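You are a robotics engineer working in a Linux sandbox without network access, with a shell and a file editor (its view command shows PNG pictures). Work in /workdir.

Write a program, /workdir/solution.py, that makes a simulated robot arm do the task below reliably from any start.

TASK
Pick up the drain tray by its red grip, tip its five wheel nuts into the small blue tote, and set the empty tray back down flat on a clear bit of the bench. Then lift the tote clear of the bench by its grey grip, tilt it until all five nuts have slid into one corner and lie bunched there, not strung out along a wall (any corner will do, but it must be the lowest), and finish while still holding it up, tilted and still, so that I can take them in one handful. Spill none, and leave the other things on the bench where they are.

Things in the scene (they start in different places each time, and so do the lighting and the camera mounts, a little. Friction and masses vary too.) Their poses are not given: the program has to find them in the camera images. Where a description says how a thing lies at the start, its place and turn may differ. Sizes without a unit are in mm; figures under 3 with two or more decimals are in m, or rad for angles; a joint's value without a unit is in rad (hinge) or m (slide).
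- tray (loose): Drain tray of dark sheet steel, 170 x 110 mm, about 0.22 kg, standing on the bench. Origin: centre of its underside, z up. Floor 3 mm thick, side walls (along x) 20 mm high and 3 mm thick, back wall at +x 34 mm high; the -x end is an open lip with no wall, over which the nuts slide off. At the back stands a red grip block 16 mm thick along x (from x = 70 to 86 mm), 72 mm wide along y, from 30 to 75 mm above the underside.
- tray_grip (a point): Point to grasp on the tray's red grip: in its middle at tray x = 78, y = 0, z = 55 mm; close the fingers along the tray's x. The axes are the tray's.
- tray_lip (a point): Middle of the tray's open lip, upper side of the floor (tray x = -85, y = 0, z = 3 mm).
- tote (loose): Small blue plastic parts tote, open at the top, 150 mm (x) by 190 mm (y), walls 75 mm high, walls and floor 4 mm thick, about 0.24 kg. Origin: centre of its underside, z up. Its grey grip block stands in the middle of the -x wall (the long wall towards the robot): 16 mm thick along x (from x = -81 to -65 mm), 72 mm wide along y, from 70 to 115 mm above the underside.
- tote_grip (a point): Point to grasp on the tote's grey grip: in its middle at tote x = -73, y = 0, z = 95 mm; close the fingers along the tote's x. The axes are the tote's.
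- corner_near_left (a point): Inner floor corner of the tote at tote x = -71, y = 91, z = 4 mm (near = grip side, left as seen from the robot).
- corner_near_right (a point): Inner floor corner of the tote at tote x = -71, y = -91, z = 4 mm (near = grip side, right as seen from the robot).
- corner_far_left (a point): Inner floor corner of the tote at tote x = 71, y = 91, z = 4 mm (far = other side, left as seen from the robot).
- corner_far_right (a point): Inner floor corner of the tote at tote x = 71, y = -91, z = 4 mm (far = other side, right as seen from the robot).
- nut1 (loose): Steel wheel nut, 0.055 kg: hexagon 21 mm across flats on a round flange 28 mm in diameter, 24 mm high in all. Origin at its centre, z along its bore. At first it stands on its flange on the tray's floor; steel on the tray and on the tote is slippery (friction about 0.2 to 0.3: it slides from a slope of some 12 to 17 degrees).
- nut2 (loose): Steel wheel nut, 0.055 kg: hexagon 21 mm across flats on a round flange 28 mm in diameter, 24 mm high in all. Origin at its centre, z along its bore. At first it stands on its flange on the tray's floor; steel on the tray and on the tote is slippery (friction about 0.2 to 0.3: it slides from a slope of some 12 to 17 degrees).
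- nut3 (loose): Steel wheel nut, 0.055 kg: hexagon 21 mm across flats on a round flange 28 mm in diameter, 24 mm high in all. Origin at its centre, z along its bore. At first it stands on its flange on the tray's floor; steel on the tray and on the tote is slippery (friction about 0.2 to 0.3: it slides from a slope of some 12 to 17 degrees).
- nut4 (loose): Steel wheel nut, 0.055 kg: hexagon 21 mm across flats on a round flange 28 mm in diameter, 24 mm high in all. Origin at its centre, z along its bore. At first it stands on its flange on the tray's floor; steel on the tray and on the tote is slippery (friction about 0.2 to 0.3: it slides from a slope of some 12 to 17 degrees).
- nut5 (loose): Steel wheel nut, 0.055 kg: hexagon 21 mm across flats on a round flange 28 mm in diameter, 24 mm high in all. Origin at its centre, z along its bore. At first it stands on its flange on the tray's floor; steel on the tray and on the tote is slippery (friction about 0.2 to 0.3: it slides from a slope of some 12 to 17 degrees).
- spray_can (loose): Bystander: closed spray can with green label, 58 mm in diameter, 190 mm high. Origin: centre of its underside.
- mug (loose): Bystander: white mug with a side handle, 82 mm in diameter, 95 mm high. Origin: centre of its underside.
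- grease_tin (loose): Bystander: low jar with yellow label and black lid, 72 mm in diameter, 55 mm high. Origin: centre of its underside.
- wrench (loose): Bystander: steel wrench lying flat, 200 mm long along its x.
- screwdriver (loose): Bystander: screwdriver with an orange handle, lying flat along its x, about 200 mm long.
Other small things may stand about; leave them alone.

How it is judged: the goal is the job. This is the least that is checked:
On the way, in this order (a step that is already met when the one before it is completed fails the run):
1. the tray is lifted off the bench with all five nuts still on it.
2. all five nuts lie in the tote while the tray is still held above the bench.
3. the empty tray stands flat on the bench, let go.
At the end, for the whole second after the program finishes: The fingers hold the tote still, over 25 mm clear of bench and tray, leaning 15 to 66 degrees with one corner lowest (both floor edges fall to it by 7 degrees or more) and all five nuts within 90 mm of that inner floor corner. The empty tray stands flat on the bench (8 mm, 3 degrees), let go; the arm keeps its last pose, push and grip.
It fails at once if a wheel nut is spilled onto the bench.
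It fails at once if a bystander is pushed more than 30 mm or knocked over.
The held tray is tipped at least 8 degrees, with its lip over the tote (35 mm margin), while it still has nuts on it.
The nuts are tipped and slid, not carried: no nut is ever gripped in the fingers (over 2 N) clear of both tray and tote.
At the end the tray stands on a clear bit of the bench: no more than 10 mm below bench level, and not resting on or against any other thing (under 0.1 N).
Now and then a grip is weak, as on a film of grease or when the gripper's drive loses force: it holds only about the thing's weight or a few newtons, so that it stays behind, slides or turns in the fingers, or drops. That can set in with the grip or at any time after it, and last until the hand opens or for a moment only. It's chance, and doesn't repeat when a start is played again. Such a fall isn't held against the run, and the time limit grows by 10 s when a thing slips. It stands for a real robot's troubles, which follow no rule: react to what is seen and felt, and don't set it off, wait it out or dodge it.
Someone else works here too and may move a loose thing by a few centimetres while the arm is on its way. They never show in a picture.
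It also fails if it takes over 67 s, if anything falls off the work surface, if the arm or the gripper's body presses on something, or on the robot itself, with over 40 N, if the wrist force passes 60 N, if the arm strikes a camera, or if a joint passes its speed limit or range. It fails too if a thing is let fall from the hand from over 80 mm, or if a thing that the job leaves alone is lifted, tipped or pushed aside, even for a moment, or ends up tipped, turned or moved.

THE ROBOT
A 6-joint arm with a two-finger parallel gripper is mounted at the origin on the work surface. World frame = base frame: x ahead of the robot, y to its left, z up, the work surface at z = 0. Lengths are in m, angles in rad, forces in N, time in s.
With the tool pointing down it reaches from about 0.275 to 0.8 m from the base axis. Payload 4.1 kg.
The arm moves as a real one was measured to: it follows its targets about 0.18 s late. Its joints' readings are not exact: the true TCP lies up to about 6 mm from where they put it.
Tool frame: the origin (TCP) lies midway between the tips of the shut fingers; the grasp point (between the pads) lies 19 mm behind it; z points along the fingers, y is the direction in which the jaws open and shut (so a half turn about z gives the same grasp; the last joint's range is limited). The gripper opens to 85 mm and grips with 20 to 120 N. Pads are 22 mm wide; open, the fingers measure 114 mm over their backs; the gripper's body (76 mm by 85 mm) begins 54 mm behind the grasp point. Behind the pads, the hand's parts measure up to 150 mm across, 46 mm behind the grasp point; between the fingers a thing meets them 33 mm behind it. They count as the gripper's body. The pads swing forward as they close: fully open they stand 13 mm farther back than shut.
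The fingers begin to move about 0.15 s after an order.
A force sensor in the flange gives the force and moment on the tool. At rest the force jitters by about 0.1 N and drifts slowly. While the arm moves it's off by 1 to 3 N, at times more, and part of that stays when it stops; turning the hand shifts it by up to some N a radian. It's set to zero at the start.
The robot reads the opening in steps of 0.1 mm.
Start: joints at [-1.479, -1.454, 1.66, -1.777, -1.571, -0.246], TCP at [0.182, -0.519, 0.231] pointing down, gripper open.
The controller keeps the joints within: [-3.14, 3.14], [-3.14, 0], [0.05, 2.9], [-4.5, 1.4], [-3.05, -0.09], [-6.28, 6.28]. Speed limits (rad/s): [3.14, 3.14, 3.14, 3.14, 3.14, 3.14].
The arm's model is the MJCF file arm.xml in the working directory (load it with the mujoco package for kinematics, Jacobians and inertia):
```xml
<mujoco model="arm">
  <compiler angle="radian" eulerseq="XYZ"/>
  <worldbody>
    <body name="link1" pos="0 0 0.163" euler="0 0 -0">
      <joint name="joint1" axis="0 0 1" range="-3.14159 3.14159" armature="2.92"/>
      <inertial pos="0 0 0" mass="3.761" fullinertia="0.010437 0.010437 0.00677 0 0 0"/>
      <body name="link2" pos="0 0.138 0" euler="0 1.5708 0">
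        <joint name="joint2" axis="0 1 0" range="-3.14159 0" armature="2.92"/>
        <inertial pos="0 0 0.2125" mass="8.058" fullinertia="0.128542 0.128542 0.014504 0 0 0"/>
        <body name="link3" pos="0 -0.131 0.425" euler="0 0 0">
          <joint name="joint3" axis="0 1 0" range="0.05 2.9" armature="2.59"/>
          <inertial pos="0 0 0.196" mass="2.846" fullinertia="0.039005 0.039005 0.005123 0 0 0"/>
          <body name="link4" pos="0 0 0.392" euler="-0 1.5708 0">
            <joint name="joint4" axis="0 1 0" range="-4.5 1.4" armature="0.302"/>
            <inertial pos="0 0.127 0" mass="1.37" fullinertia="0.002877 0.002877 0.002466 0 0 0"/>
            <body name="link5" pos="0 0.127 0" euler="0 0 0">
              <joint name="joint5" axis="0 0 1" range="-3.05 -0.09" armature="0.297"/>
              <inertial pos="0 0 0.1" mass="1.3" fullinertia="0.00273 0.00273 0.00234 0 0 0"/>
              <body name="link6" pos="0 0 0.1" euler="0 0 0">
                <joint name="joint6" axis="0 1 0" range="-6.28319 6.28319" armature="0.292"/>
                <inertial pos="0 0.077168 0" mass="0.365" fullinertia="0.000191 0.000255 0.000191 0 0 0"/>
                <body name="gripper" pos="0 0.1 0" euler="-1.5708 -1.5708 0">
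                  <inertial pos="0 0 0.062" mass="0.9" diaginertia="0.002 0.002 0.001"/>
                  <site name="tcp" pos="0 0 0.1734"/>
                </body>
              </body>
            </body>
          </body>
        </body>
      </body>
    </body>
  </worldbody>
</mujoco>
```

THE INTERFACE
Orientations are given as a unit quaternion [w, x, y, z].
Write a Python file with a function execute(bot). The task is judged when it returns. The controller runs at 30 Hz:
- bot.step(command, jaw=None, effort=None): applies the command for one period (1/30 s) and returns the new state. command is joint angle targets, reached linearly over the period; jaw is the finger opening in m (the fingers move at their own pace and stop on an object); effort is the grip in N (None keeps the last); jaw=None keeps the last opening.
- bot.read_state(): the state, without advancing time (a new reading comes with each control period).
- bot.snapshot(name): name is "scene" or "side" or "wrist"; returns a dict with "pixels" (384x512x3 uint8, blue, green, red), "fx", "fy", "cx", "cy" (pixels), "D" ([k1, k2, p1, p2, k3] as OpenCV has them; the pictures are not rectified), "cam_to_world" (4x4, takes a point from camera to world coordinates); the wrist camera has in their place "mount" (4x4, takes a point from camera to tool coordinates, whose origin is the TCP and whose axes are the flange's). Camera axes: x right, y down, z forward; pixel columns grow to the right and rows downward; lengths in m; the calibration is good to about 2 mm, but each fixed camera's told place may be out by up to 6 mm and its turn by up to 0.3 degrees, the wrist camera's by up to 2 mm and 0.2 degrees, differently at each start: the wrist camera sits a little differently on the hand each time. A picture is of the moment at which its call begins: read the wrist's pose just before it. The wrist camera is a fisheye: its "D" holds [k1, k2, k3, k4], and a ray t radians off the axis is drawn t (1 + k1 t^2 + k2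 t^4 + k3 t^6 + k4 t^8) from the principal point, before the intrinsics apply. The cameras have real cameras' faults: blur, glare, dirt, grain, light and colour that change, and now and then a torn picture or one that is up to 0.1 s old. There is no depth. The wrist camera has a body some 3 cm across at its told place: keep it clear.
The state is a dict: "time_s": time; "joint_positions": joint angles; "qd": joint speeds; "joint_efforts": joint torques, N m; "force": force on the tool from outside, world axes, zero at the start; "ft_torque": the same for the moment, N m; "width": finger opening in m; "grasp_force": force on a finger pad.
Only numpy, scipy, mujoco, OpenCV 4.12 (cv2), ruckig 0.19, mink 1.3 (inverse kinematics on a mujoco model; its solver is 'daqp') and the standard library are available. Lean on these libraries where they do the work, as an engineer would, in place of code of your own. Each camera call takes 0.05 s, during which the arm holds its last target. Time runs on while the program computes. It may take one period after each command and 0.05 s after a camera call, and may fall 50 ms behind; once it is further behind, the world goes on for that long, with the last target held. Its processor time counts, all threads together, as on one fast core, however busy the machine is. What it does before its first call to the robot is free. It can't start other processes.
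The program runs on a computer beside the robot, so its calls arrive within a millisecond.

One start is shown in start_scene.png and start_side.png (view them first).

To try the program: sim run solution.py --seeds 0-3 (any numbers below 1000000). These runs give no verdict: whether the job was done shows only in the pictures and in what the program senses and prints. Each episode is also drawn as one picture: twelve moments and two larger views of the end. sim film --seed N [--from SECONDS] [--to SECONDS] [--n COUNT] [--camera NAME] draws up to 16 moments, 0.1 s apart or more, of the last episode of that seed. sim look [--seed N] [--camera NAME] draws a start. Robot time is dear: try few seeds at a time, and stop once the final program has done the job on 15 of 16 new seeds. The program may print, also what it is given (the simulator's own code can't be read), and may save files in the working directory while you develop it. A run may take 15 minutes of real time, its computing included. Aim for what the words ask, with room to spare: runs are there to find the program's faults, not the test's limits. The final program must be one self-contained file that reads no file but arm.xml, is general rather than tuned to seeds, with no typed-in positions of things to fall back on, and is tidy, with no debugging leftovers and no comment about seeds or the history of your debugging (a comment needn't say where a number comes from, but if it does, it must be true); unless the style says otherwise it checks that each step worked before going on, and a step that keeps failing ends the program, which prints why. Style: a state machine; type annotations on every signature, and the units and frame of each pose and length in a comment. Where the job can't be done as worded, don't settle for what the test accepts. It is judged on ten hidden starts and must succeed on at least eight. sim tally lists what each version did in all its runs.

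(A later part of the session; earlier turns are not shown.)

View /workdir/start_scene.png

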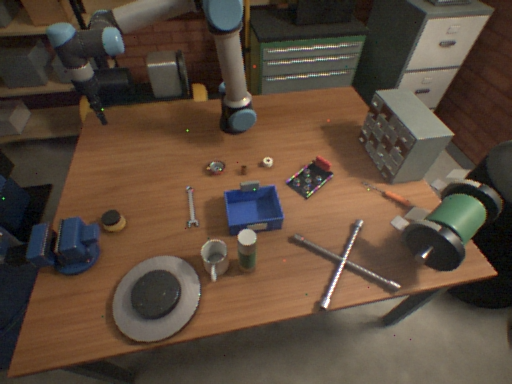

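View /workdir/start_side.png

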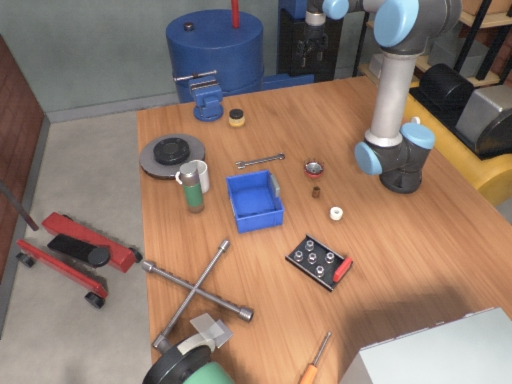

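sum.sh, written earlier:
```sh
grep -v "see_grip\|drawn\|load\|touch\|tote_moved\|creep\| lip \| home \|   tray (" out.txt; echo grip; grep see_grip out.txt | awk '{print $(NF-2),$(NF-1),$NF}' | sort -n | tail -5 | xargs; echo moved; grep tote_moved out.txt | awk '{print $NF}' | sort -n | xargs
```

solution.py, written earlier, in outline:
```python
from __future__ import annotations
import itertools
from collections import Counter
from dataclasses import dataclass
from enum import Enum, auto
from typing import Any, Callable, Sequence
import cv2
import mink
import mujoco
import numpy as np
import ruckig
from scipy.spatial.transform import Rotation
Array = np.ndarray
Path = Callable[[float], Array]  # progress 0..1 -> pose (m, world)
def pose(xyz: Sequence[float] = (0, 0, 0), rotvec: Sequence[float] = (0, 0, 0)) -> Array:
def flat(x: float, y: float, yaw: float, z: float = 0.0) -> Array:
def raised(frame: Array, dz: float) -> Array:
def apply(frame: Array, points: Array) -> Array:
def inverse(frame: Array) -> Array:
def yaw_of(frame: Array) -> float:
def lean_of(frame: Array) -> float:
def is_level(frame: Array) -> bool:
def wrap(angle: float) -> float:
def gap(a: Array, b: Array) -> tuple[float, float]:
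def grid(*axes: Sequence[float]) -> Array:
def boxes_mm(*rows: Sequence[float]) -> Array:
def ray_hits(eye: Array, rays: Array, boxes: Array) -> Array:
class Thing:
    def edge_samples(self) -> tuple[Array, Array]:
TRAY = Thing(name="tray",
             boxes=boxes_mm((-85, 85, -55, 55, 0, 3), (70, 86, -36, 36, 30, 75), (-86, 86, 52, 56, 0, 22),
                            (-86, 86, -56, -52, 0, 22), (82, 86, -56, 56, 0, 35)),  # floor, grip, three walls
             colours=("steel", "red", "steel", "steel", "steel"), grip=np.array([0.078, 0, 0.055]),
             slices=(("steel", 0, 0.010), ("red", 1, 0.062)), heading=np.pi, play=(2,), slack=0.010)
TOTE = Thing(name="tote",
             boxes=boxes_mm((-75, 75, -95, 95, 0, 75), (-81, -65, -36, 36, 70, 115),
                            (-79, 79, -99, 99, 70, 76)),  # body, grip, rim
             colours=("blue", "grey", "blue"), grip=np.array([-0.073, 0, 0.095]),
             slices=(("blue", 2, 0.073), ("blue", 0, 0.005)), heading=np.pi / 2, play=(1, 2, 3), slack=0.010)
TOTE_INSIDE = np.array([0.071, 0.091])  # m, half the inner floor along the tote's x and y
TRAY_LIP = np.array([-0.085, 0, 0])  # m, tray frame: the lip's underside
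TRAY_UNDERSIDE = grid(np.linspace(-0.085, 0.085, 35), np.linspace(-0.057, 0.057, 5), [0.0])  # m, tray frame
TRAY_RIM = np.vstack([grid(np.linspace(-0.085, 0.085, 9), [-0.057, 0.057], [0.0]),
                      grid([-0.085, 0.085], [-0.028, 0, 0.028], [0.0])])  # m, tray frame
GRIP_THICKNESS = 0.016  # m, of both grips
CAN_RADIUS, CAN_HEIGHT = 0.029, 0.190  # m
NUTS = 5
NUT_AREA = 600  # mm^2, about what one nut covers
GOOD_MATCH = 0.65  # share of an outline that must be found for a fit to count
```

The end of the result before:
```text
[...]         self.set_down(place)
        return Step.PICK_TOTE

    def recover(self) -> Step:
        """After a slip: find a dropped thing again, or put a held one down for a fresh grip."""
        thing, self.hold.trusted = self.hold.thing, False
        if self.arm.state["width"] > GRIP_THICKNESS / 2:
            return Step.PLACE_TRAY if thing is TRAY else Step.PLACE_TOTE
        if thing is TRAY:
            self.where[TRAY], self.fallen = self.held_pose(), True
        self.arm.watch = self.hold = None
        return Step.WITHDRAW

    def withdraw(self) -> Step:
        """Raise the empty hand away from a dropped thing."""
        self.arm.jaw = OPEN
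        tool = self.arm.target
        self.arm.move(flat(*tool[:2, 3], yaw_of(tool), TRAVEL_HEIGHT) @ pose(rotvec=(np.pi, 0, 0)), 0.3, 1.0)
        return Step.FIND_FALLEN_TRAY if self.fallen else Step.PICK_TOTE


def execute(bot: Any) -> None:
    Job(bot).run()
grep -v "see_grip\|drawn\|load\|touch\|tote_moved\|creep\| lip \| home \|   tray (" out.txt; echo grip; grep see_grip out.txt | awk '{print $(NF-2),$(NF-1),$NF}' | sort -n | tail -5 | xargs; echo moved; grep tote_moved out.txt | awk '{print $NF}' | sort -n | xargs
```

```bash
cd /workdir && sim run dev/run.py --seeds 31,27,40,41 > out.txt 2>&1 || sim run dev/run.py --seeds 31 > out.txt; sh dev/sum.sh
```

```text
seed 31: ran (55.96 s, 0.59 s of it while the program computed)
  peaks (forces smoothed over 0.04 s; joint_speed as a share of its limit): {'wrist_N': 23.87, 'joint_speed': 0.52}
  printed:
    [27.1 s] PLACE_TRAY: the tray does not stand flat
    [31.0 s] PICK_TRAY: the grip gave: 23 N at 15.7 mm
    [31.9 s] PLACE_TRAY: the tray has left the fingers
    [33.1 s]    fallen (500.1,176.9,0.0|102.5,0.0) (500.2,177.2,3.5|102.8,7.2)
    [44.4 s] PLACE_TRAY: the tray does not stand flat
    [54.6 s] PLACE_TRAY: the tray does not stand flat
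    [54.6 s] giving up: PLACE_TRAY failed 4 times
    log data/g_21475.pkl
seed 27: ran (45.01 s, 0.28 s of it while the program computed)
  peaks (forces smoothed over 0.04 s; joint_speed as a share of its limit): {'wrist_N': 20.73, 'joint_speed': 0.52}; upsets: ['tote was moved 32 mm at 10.8 s']
  printed:
    [32.2 s] TILT_TOTE: the grip gave: 32 N at 15.6 mm
    [43.1 s] CHECK_BUNCH: the tote does not hold still
    [43.7 s] done: the farthest nut is 60 mm from the low corner
    log data/g_21478.pkl
seed 40: ran (37.58 s, 0.37 s of it while the program computed)
  peaks (forces smoothed over 0.04 s; joint_speed as a share of its limit): {'wrist_N': 15.95, 'joint_speed': 0.51}
  printed:
    [36.2 s] done: the farthest nut is 66 mm from the low corner
    log data/g_21477.pkl
seed 41: ran (38.68 s, 0.29 s of it while the program computed)
  peaks (forces smoothed over 0.04 s; joint_speed as a share of its limit): {'wrist_N': 22.23, 'joint_speed': 0.76}; upsets: ['tote was moved 15 mm at 11.8 s']
  printed:
    [37.3 s] done: the farthest nut is 68 mm from the low corner
    log data/g_21482.pkl
4 run
grip
2.600 0.500 1.000 3.200 3.500 0.980 3.300 3.500 0.980 3.300 3.600 0.980 4.900 2.300 1.000
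moved
0.300 0.400 0.400 0.500 0.600 0.600 0.700 0.800 0.900 1.000 1.100 3.000
```

```bash
cd /workdir && cat out.txt | head -70; ls -t pics | head -5; cat dev/sheet.py; cat dev/logtail.py
```

```text
seed 31: ran (55.96 s, 0.59 s of it while the program computed)
  peaks (forces smoothed over 0.04 s; joint_speed as a share of its limit): {'wrist_N': 23.87, 'joint_speed': 0.52}
  printed:
    [ 8.5 s]    load 5.285
    [ 8.5 s]    see_grip 0.600 0.000 0.700
    [10.1 s]    see_grip 0.700 0.000 0.820
    [10.2 s]    tote (495.4,-267.8,0.0|-22.9,0.0) lip (3.0,48.0,0.0|100.0,0.0) can [ 0.678 -0.029] 0.325 0.445
    [12.9 s]    see_grip 0.000 0.000 0.630
    [13.1 s]    tote (495.4,-268.2,0.0|-23.3,0.0) lip (3.0,48.0,0.0|110.0,0.0) can [ 0.658 -0.124] 0.014 0.168
    [15.0 s]    tote_moved 0.800
    [15.1 s]    see_grip 0.600 0.000 0.680
    [16.0 s]    tote_moved 0.700
    [16.1 s]    see_grip 0.700 0.000 0.700
    [17.1 s]    tote_moved 0.300
    [17.1 s]    see_grip 2.200 0.000 0.700
    [21.5 s]    see_grip 0.000 0.000 0.670
    [21.6 s]    home (499.3,181.0,0.0|102.6,0.0) spot (499.3,181.0,0.0|102.6,0.0)
    [25.5 s]    touch z 0.000
    [27.1 s]    tray (499.3,178.4,4.2|103.8,7.2) True
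    [27.1 s] PLACE_TRAY: the tray does not stand flat
    [31.0 s] PICK_TRAY: the grip gave: 23 N at 15.7 mm
    [31.9 s] PLACE_TRAY: the tray has left the fingers
    [33.1 s]    fallen (500.1,176.9,0.0|102.5,0.0) (500.2,177.2,3.5|102.8,7.2)
    [38.8 s]    load 2.495
    [38.8 s]    see_grip 0.100 0.000 0.670
    [40.1 s]    see_grip 0.200 0.000 0.800
    [40.3 s]    home (500.5,179.4,0.0|102.5,0.0) spot (500.5,179.4,0.0|102.5,0.0)
    [42.8 s]    touch z 0.000
    [44.4 s]    tray (499.8,176.7,3.8|103.7,6.7) True
    [44.4 s] PLACE_TRAY: the tray does not stand flat
    [49.2 s]    load 2.876
    [49.2 s]    see_grip 0.100 0.000 0.740
    [50.6 s]    see_grip 0.200 0.000 0.810
    [50.7 s]    home (500.9,177.5,0.0|102.5,0.0) spot (500.9,177.5,0.0|102.5,0.0)
    [53.0 s]    touch z 0.000
    [54.6 s]    tray (500.8,174.9,4.2|103.7,7.0) True
    [54.6 s] PLACE_TRAY: the tray does not stand flat
    [54.6 s] giving up: PLACE_TRAY failed 4 times
    log data/g_21475.pkl
seed 27: ran (45.01 s, 0.28 s of it while the program computed)
  peaks (forces smoothed over 0.04 s; joint_speed as a share of its limit): {'wrist_N': 20.73, 'joint_speed': 0.52}; upsets: ['tote was moved 32 mm at 10.8 s']
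  printed:
    [ 7.7 s]    load 6.170
    [ 7.7 s]    see_grip 0.100 0.000 0.870
    [ 9.3 s]    see_grip 0.500 0.000 0.850
    [ 9.5 s]    tote (584.7,-67.3,0.0|-9.1,0.0) lip (3.0,35.0,0.0|90.0,0.0) can [ 0.727 -0.067] 0.204 0.239
    [11.4 s]    see_grip 0.300 0.000 0.820
    [11.6 s]    tote (558.5,-48.8,0.0|-7.4,0.0) lip (3.0,35.0,0.0|90.0,0.0) can [ 0.737 -0.072] 0.035 0.030
    [12.8 s]    see_grip 0.100 0.000 0.780
    [12.9 s]    tote (560.2,-48.7,0.0|-8.4,0.0) lip (3.0,35.0,0.0|90.0,0.0) can [ 0.732 -0.072] 0.004 0.017
    [13.9 s]    tote_moved 0.400
    [14.0 s]    see_grip 0.800 0.000 0.780
    [14.9 s]    tote_moved 0.600
    [15.0 s]    see_grip 1.100 0.000 0.800
    [16.0 s]    tote_moved 1.000
    [16.0 s]    see_grip 0.300 0.000 0.850
    [19.6 s]    see_grip 0.000 0.000 0.700
    [19.8 s]    home (475.3,206.6,0.0|67.2,0.0) spot (475.3,206.6,0.0|67.2,0.0)
    [23.1 s]    touch z 0.000
    [24.7 s]    tray (474.9,205.3,1.3|67.4,0.8) True
    [32.1 s]    load 5.907
    [32.1 s]    see_grip 2.600 0.500 1.000
    [32.2 s] TILT_TOTE: the grip gave: 32 N at 15.6 mm
    [32.4 s]    see_grip 4.900 2.300 1.000
    [33.5 s]    touch z 0.008
    [39.5 s]    load 6.133
    [39.5 s]    see_grip 1.300 0.300 1.000
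    [42.6 s]    see_grip 0.900 1.200 0.980
    [43.1 s]    see_grip 3.200 3.500 0.980
    [43.1 s]    creep 6.123 2.233
film_40_41.png
film_40_40.png
film_40_31.png
film_40_27.png
film_36_33.png
import pickle,sys,cv2,numpy as np
st,sh=pickle.load(open(sys.argv[1],'rb'))
t0,t1=(float(sys.argv[2]),float(sys.argv[3])) if len(sys.argv)>2 else (0,99)
ims=[]
for i,s in enumerate(sh):
    if t0<=s['st']['time_s']<=t1 and (len(sys.argv)<5 or s['name'] in sys.argv[4]):
        im=s['pixels'].copy(); cv2.putText(im,f"{i} {s['st']['time_s']:.1f}",(5,20),0,.7,(0,255,255),2); ims.append(im)
while len(ims)%4: ims.append(ims[0]*0)
cv2.imwrite('m.png',np.vstack([np.hstack(ims[i:i+4]) for i in range(0,len(ims),4)]))


import pickle as _p, os as _os, traceback as _tb
class _Log:
    def __init__(s,b): s.b=b; s.st=[]; s.sh=[]
    def step(s,c,jaw=None,effort=None):
        r=s.b.step(c,jaw=jaw,effort=effort); s.st.append(dict(r,cmd=np.array(c),jaw=jaw)); return r
    def read_state(s): s.last=s.b.read_state(); return s.last
    def snapshot(s,n):
        r=s.b.snapshot(n); s.sh.append(dict(r,name=n,st=s.last)); return r
_ex=execute
def execute(bot):
    L=_Log(bot)
    try: _ex(L)
    except Exception: print(_tb.format_exc())
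    finally:
        n=f'data/{_TAG}_{_os.getpid()}.pkl'; print('log',n); _p.dump((L.st,L.sh),open(n,'wb'))
def S(T): return 'None' if T is None else f'({T[0,3]*1e3:.1f},{T[1,3]*1e3:.1f},{T[2,3]*1e3:.1f}|{np.degrees(yaw_of(T)):.1f},{np.degrees(lean_of(T)):.1f})'
def DBG(j,*a): j.say('   '+' '.join(f'{x:.3f}' if isinstance(x,float) else str(x) for x in a))
```

```bash
cd /workdir && python dev/sheet.py data/g_21475.pkl 25 34
```

View /workdir/m.png

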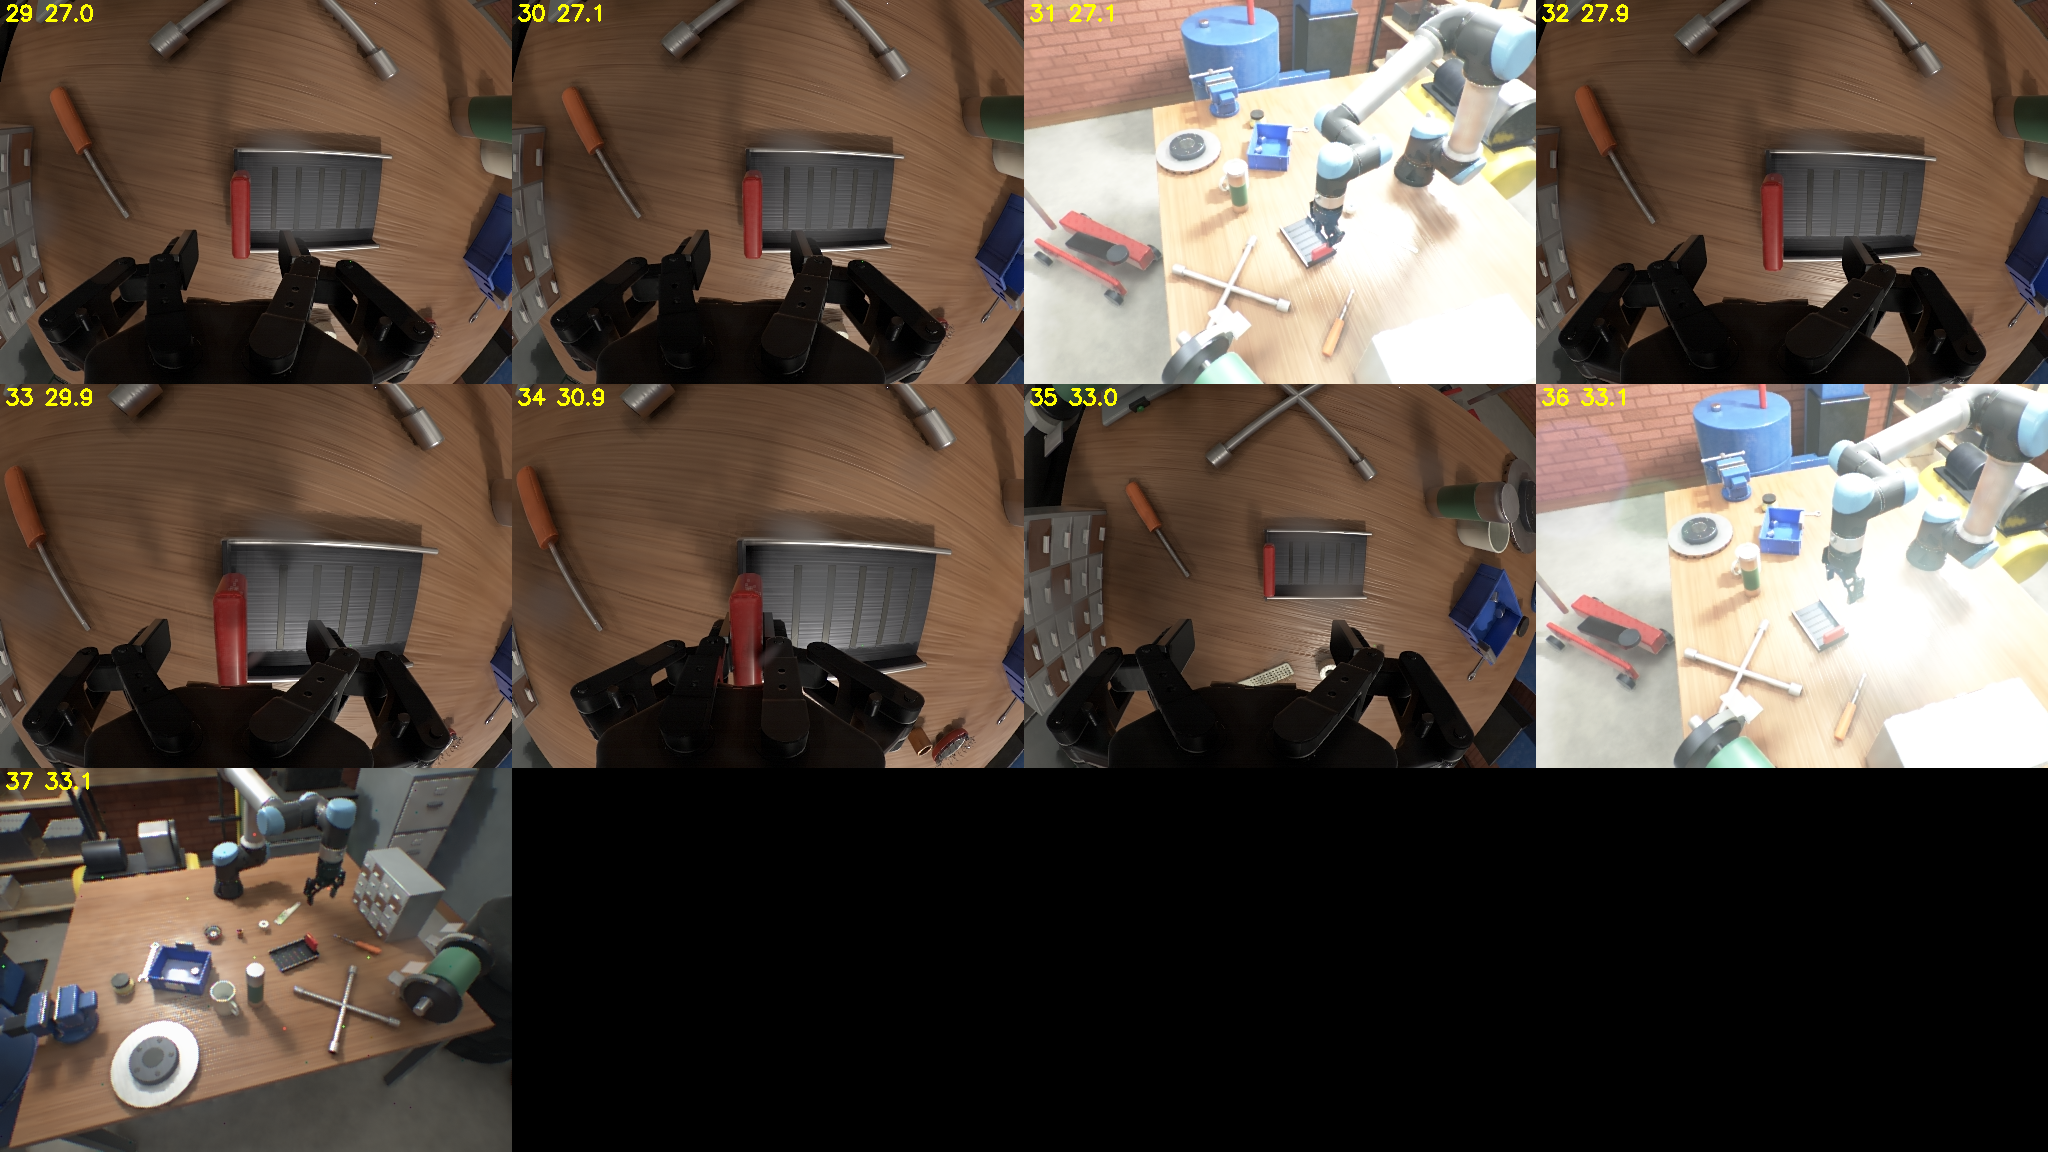

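```bash
cd /workdir && cat > dev/t20.py <<'EOF'
import sys,pickle,glob,cv2,numpy as np
sys.path.insert(0,'/workdir')
import solution as s, mujoco
m=mujoco.MjModel.from_xml_path('arm.xml'); d=mujoco.MjData(m)
def tool(q):
    d.qpos[:]=q; mujoco.mj_kinematics(m,d); T=np.eye(4); T[:3,:3]=d.site_xmat[0].reshape(3,3); T[:3,3]=d.site_xpos[0]; return T
def V(x): return s.View(x,tool(x['st']['joint_positions']),x['st']['width'])
if __name__=='__main__':
    st,sh=pickle.load(open('data/g_21475.pkl','rb'))
    ims=[]
    for i in (30,31,35,36):
        v=V(sh[i]); print(i,v.wood,0.55/(1.5*v.wood[1]+v.wood[0]))
        ims.append(np.vstack([v.pixels,cv2.cvtColor((v.colour['steel']*255).astype(np.uint8),8)]))
    cv2.imwrite('m.png',np.hstack(ims))
EOF
python dev/t20.py; grep -n "DBG" dev/src.py
```

View /workdir/m.png

```text
30 [0.2731095552444458, 0.25494563579559326, 4.462031364440918] 0.8390183066184698
31 [0.024308059364557266, 0.08825111389160156, 5.505825042724609] 3.510233570885144
35 [0.26909446716308594, 0.2523546814918518, 4.471404552459717] 0.8492549471051123
36 [0.01992785558104515, 0.06539544463157654, 5.517169952392578] 4.66018670417471
992:            DBG(self, 'see_grip', round(shift*1e3,1), round(np.degrees(turn),1), round(matched,2))
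1006:            DBG(self,'tote_moved',None if found is None else round(gap(known, found)[0]*1e3,1))
1071:        DBG(self,'load',load)
1087:        DBG(self,'touch z',(arm.tool@inverse(hold.tool_in_thing))[2,3])
1167:            DBG(self,'tote',S(tote),'lip',S(lip),'can',self.can,distance,turn)
1208:                DBG(self,'home',S(self.home),'spot',S(spot))
1224:        DBG(self,'tray',S(seen),self.poured)
1237:        DBG(self,'fallen',S(standing),S(lying))
1267:        DBG(self,'creep',shift*1e3,np.degrees(turn))
```

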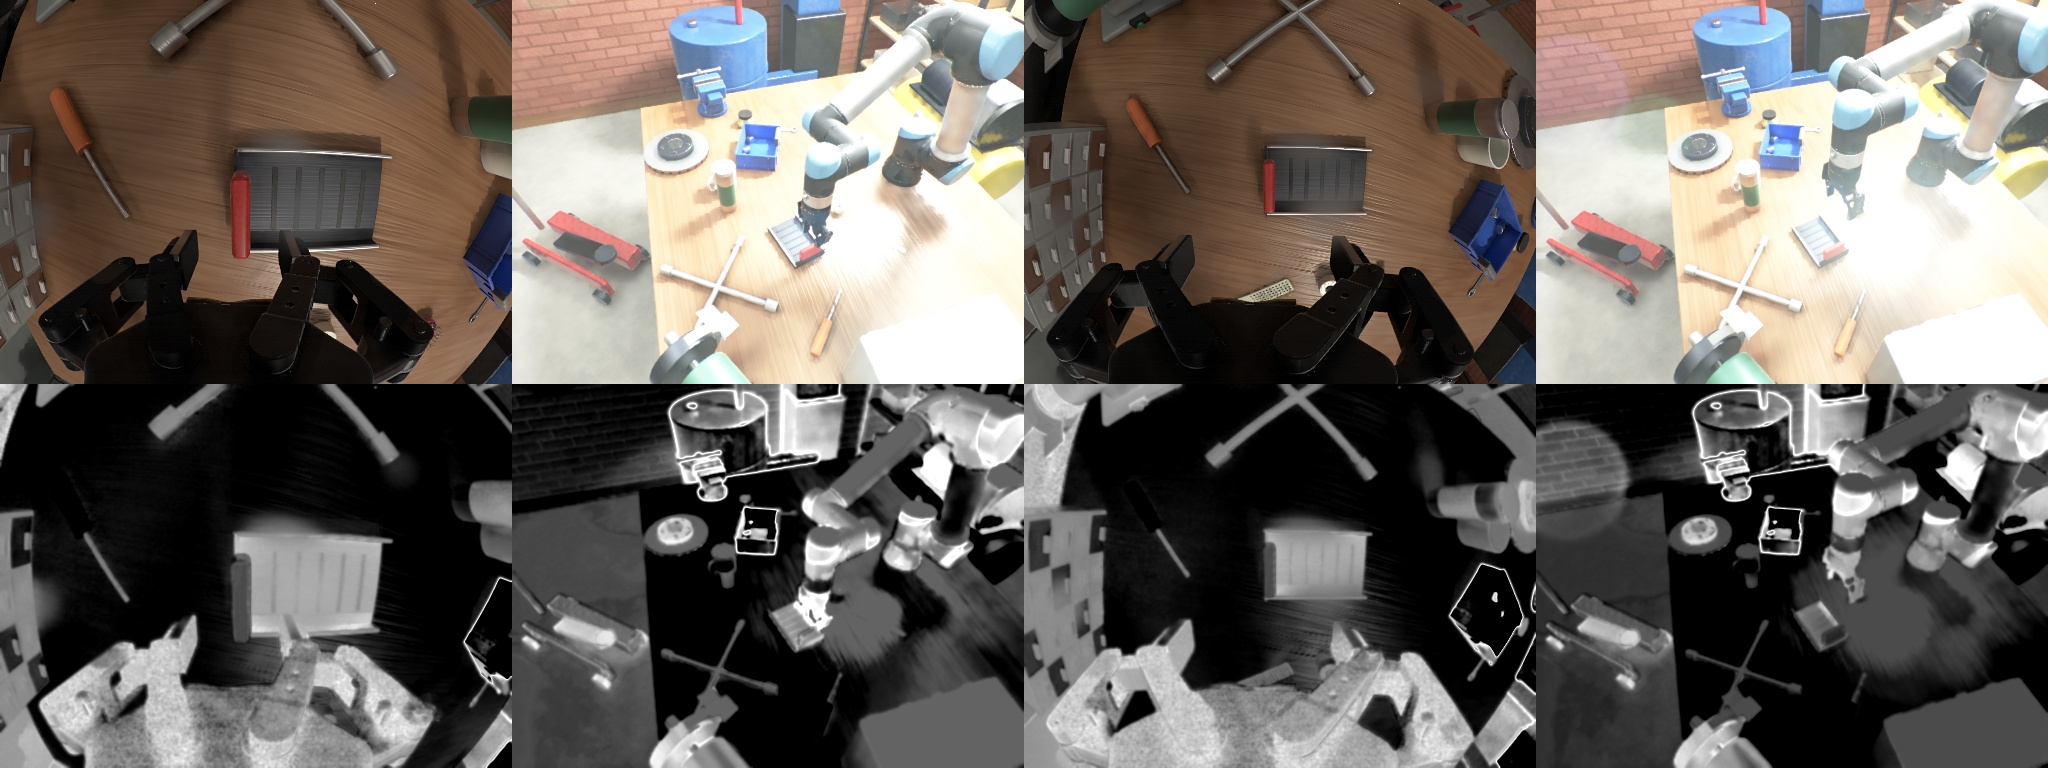

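```bash
cd /workdir && cat > dev/t21.py <<'EOF'
import sys; sys.path.insert(0,'dev')
from t20 import *
for f in sorted(glob.glob('data/[c-g]_*.pkl')):
    st,sh=pickle.load(open(f,'rb'))
    for i in range(1,len(sh)-1):
        if sh[i]['name']=='wrist' and sh[i+1]['name']=='side' and sh[i-1]['name']=='wrist' and (i+2>=len(sh) or sh[i+2]['name']!='scene') and sh[i]['st']['width']>0.04:
            w,sd=V(sh[i]),V(sh[i+1]); T=tool(sh[i]['st']['joint_positions'])
            best=max((s.fit([w],s.TRAY,T@s.pose((0,0,0.08))@s.inverse(s.grasp_in(s.TRAY,k))) for k in (1,-1)),key=lambda r:r[1])
            L=s.flat(*best[0][:2,3],s.yaw_of(best[0]))
            a,ma=s.fit([w],s.TRAY,L,s.ANY_WAY); b,mb=s.fit([w,sd],s.TRAY,L,s.ANY_WAY); c,mc=s.fit([w,sd],s.TRAY,L)
            print(f,round(sh[i]['st']['time_s'],1),'level',round(best[1],2),round(mc,2),'wrist',round(np.degrees(s.lean_of(a)),1),round(ma,2),'both',round(np.degrees(s.lean_of(b)),1),round(mb,2))
EOF
python dev/t21.py; grep "touch z" out.txt
```

```text
data/c_22184.pkl 25.5 level 0.95 0.93 wrist 0.9 0.94 both 0.8 0.93
data/c_22187.pkl 30.7 level 0.94 0.81 wrist 1.2 0.94 both 1.6 0.79
data/c_22189.pkl 24.2 level 0.94 0.96 wrist 1.3 0.94 both 0.6 0.97
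data/d_2870.pkl 14.2 level 0.96 0.91 wrist 1.2 0.94 both 0.7 0.91
data/d_2870.pkl 25.2 level 0.96 0.84 wrist 1.1 0.95 both 0.6 0.84
data/d_2870.pkl 36.2 level 0.95 0.85 wrist 1.1 0.94 both 0.4 0.85
data/d_2932.pkl 25.4 level 0.95 0.93 wrist 1.4 0.95 both 0.5 0.93
data/d_29409.pkl 13.8 level 0.99 0.96 wrist 0.8 0.97 both 1.0 0.96
data/d_29409.pkl 24.6 level 0.98 0.97 wrist 0.8 0.98 both 0.9 0.96
data/d_29409.pkl 35.4 level 0.98 0.94 wrist 0.8 0.98 both 1.0 0.94
data/d_29409.pkl 55.2 level 0.99 0.94 wrist 0.8 0.98 both 0.9 0.94
data/d_29410.pkl 24.4 level 0.96 0.93 wrist 1.3 0.95 both 0.5 0.93
data/d_29413.pkl 23.1 level 0.96 0.91 wrist 1.2 0.94 both 2.1 0.91
data/d_4204.pkl 22.1 level 0.95 0.88 wrist 1.2 0.94 both 0.5 0.87
data/d_7810.pkl 10.7 level 0.93 0.91 wrist 1.0 0.94 both 1.3 0.9
data/d_7810.pkl 30.7 level 0.9 0.83 wrist 1.2 0.91 both 0.3 0.82
data/e_16006.pkl 23.7 level 0.98 0.93 wrist 0.9 0.97 both 0.9 0.94
data/e_16008.pkl 25.7 level 0.96 0.87 wrist 1.9 0.92 both 3.0 0.82
data/e_16009.pkl 23.3 level 0.94 0.83 wrist 1.3 0.95 both 0.9 0.81
data/e_16011.pkl 24.7 level 0.94 0.95 wrist 1.1 0.92 both 0.9 0.95
data/f_9727.pkl 29.2 level 0.95 0.92 wrist 1.3 0.95 both 1.9 0.91
data/f_9728.pkl 11.5 level 0.81 0.85 wrist 1.4 0.84 both 2.3 0.87
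data/f_9728.pkl 35.1 level 0.8 0.84 wrist 1.3 0.84 both 6.8 0.91
data/f_9729.pkl 9.1 level 0.94 0.93 wrist 1.1 0.95 both 1.5 0.94
data/f_9729.pkl 30.3 level 0.95 0.95 wrist 1.1 0.95 both 1.5 0.95
data/f_9731.pkl 24.9 level 0.91 0.92 wrist 1.1 0.93 both 0.9 0.92
data/g_21475.pkl 27.1 level 0.8 0.85 wrist 1.4 0.84 both 7.2 0.9
data/g_21475.pkl 44.3 level 0.84 0.87 wrist 1.4 0.87 both 3.2 0.87
data/g_21475.pkl 54.6 level 0.8 0.84 wrist 1.4 0.83 both 6.9 0.91
data/g_21477.pkl 24.9 level 0.95 0.96 wrist 0.8 0.95 both 0.5 0.96
data/g_21478.pkl 24.7 level 0.95 0.95 wrist 1.0 0.92 both 0.8 0.95
data/g_21482.pkl 25.9 level 0.94 0.86 wrist 1.2 0.92 both 0.2 0.86
    [25.5 s]    touch z 0.000
    [42.8 s]    touch z 0.000
    [53.0 s]    touch z 0.000
    [23.1 s]    touch z 0.000
    [33.5 s]    touch z 0.008
    [23.3 s]    touch z 0.000
    [24.4 s]    touch z 0.000
```

```bash
cd /workdir && cat > dev/t22.py <<'EOF'
import sys; sys.path.insert(0,'dev')
from t20 import *
for f in sorted(glob.glob('data/[e-g]_*.pkl')):
    st,sh=pickle.load(open(f,'rb'))
    for i in range(1,len(sh)-1):
        if sh[i]['name']=='wrist' and sh[i+1]['name']=='side' and sh[i-1]['name']=='wrist' and (i+2>=len(sh) or sh[i+2]['name']!='scene') and sh[i]['st']['width']>0.04:
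            w=V(sh[i]); T=tool(sh[i]['st']['joint_positions'])
            best=max((s.fit([w],s.TRAY,T@s.pose((0,0,0.08))@s.inverse(s.grasp_in(s.TRAY,k))) for k in (1,-1)),key=lambda r:r[1])
            L=s.flat(*best[0][:2,3],s.yaw_of(best[0])); out=[]
            for rv in ((6,0,0),(-6,0,0),(0,6,0),(0,-6,0)):
                M=L@s.pose((0,0,0.006),np.radians(rv))@s.inverse(L)
                w2=s.View(sh[i],M@T,sh[i]['st']['width'])
                L2=s.locate([w2],s.TRAY,L)
                out.append(None if L2 is None else round(np.degrees(s.lean_of(s.fit([w2],s.TRAY,L2,s.ANY_WAY)[0])),1))
            print(f,*out)
            break
EOF
python dev/t22.py
```

```text
data/e_16006.pkl 6.5 5.2 6.7 5.6
data/e_16008.pkl 4.1 7.9 6.6 6.1
data/e_16009.pkl 7.2 4.8 6.4 6.0
data/e_16011.pkl 7.1 5.0 6.2 5.9
data/f_9727.pkl 4.8 7.2 6.5 5.7
data/f_9728.pkl 7.1 5.1 None 5.1
data/f_9729.pkl 6.9 5.1 6.6 5.5
data/f_9731.pkl 6.9 5.1 6.5 5.6
data/g_21475.pkl 7.2 5.0 None 5.2
data/g_21477.pkl 6.7 5.2 6.4 5.7
data/g_21478.pkl 7.1 5.1 6.2 5.9
data/g_21482.pkl 4.8 7.2 6.0 6.2
```

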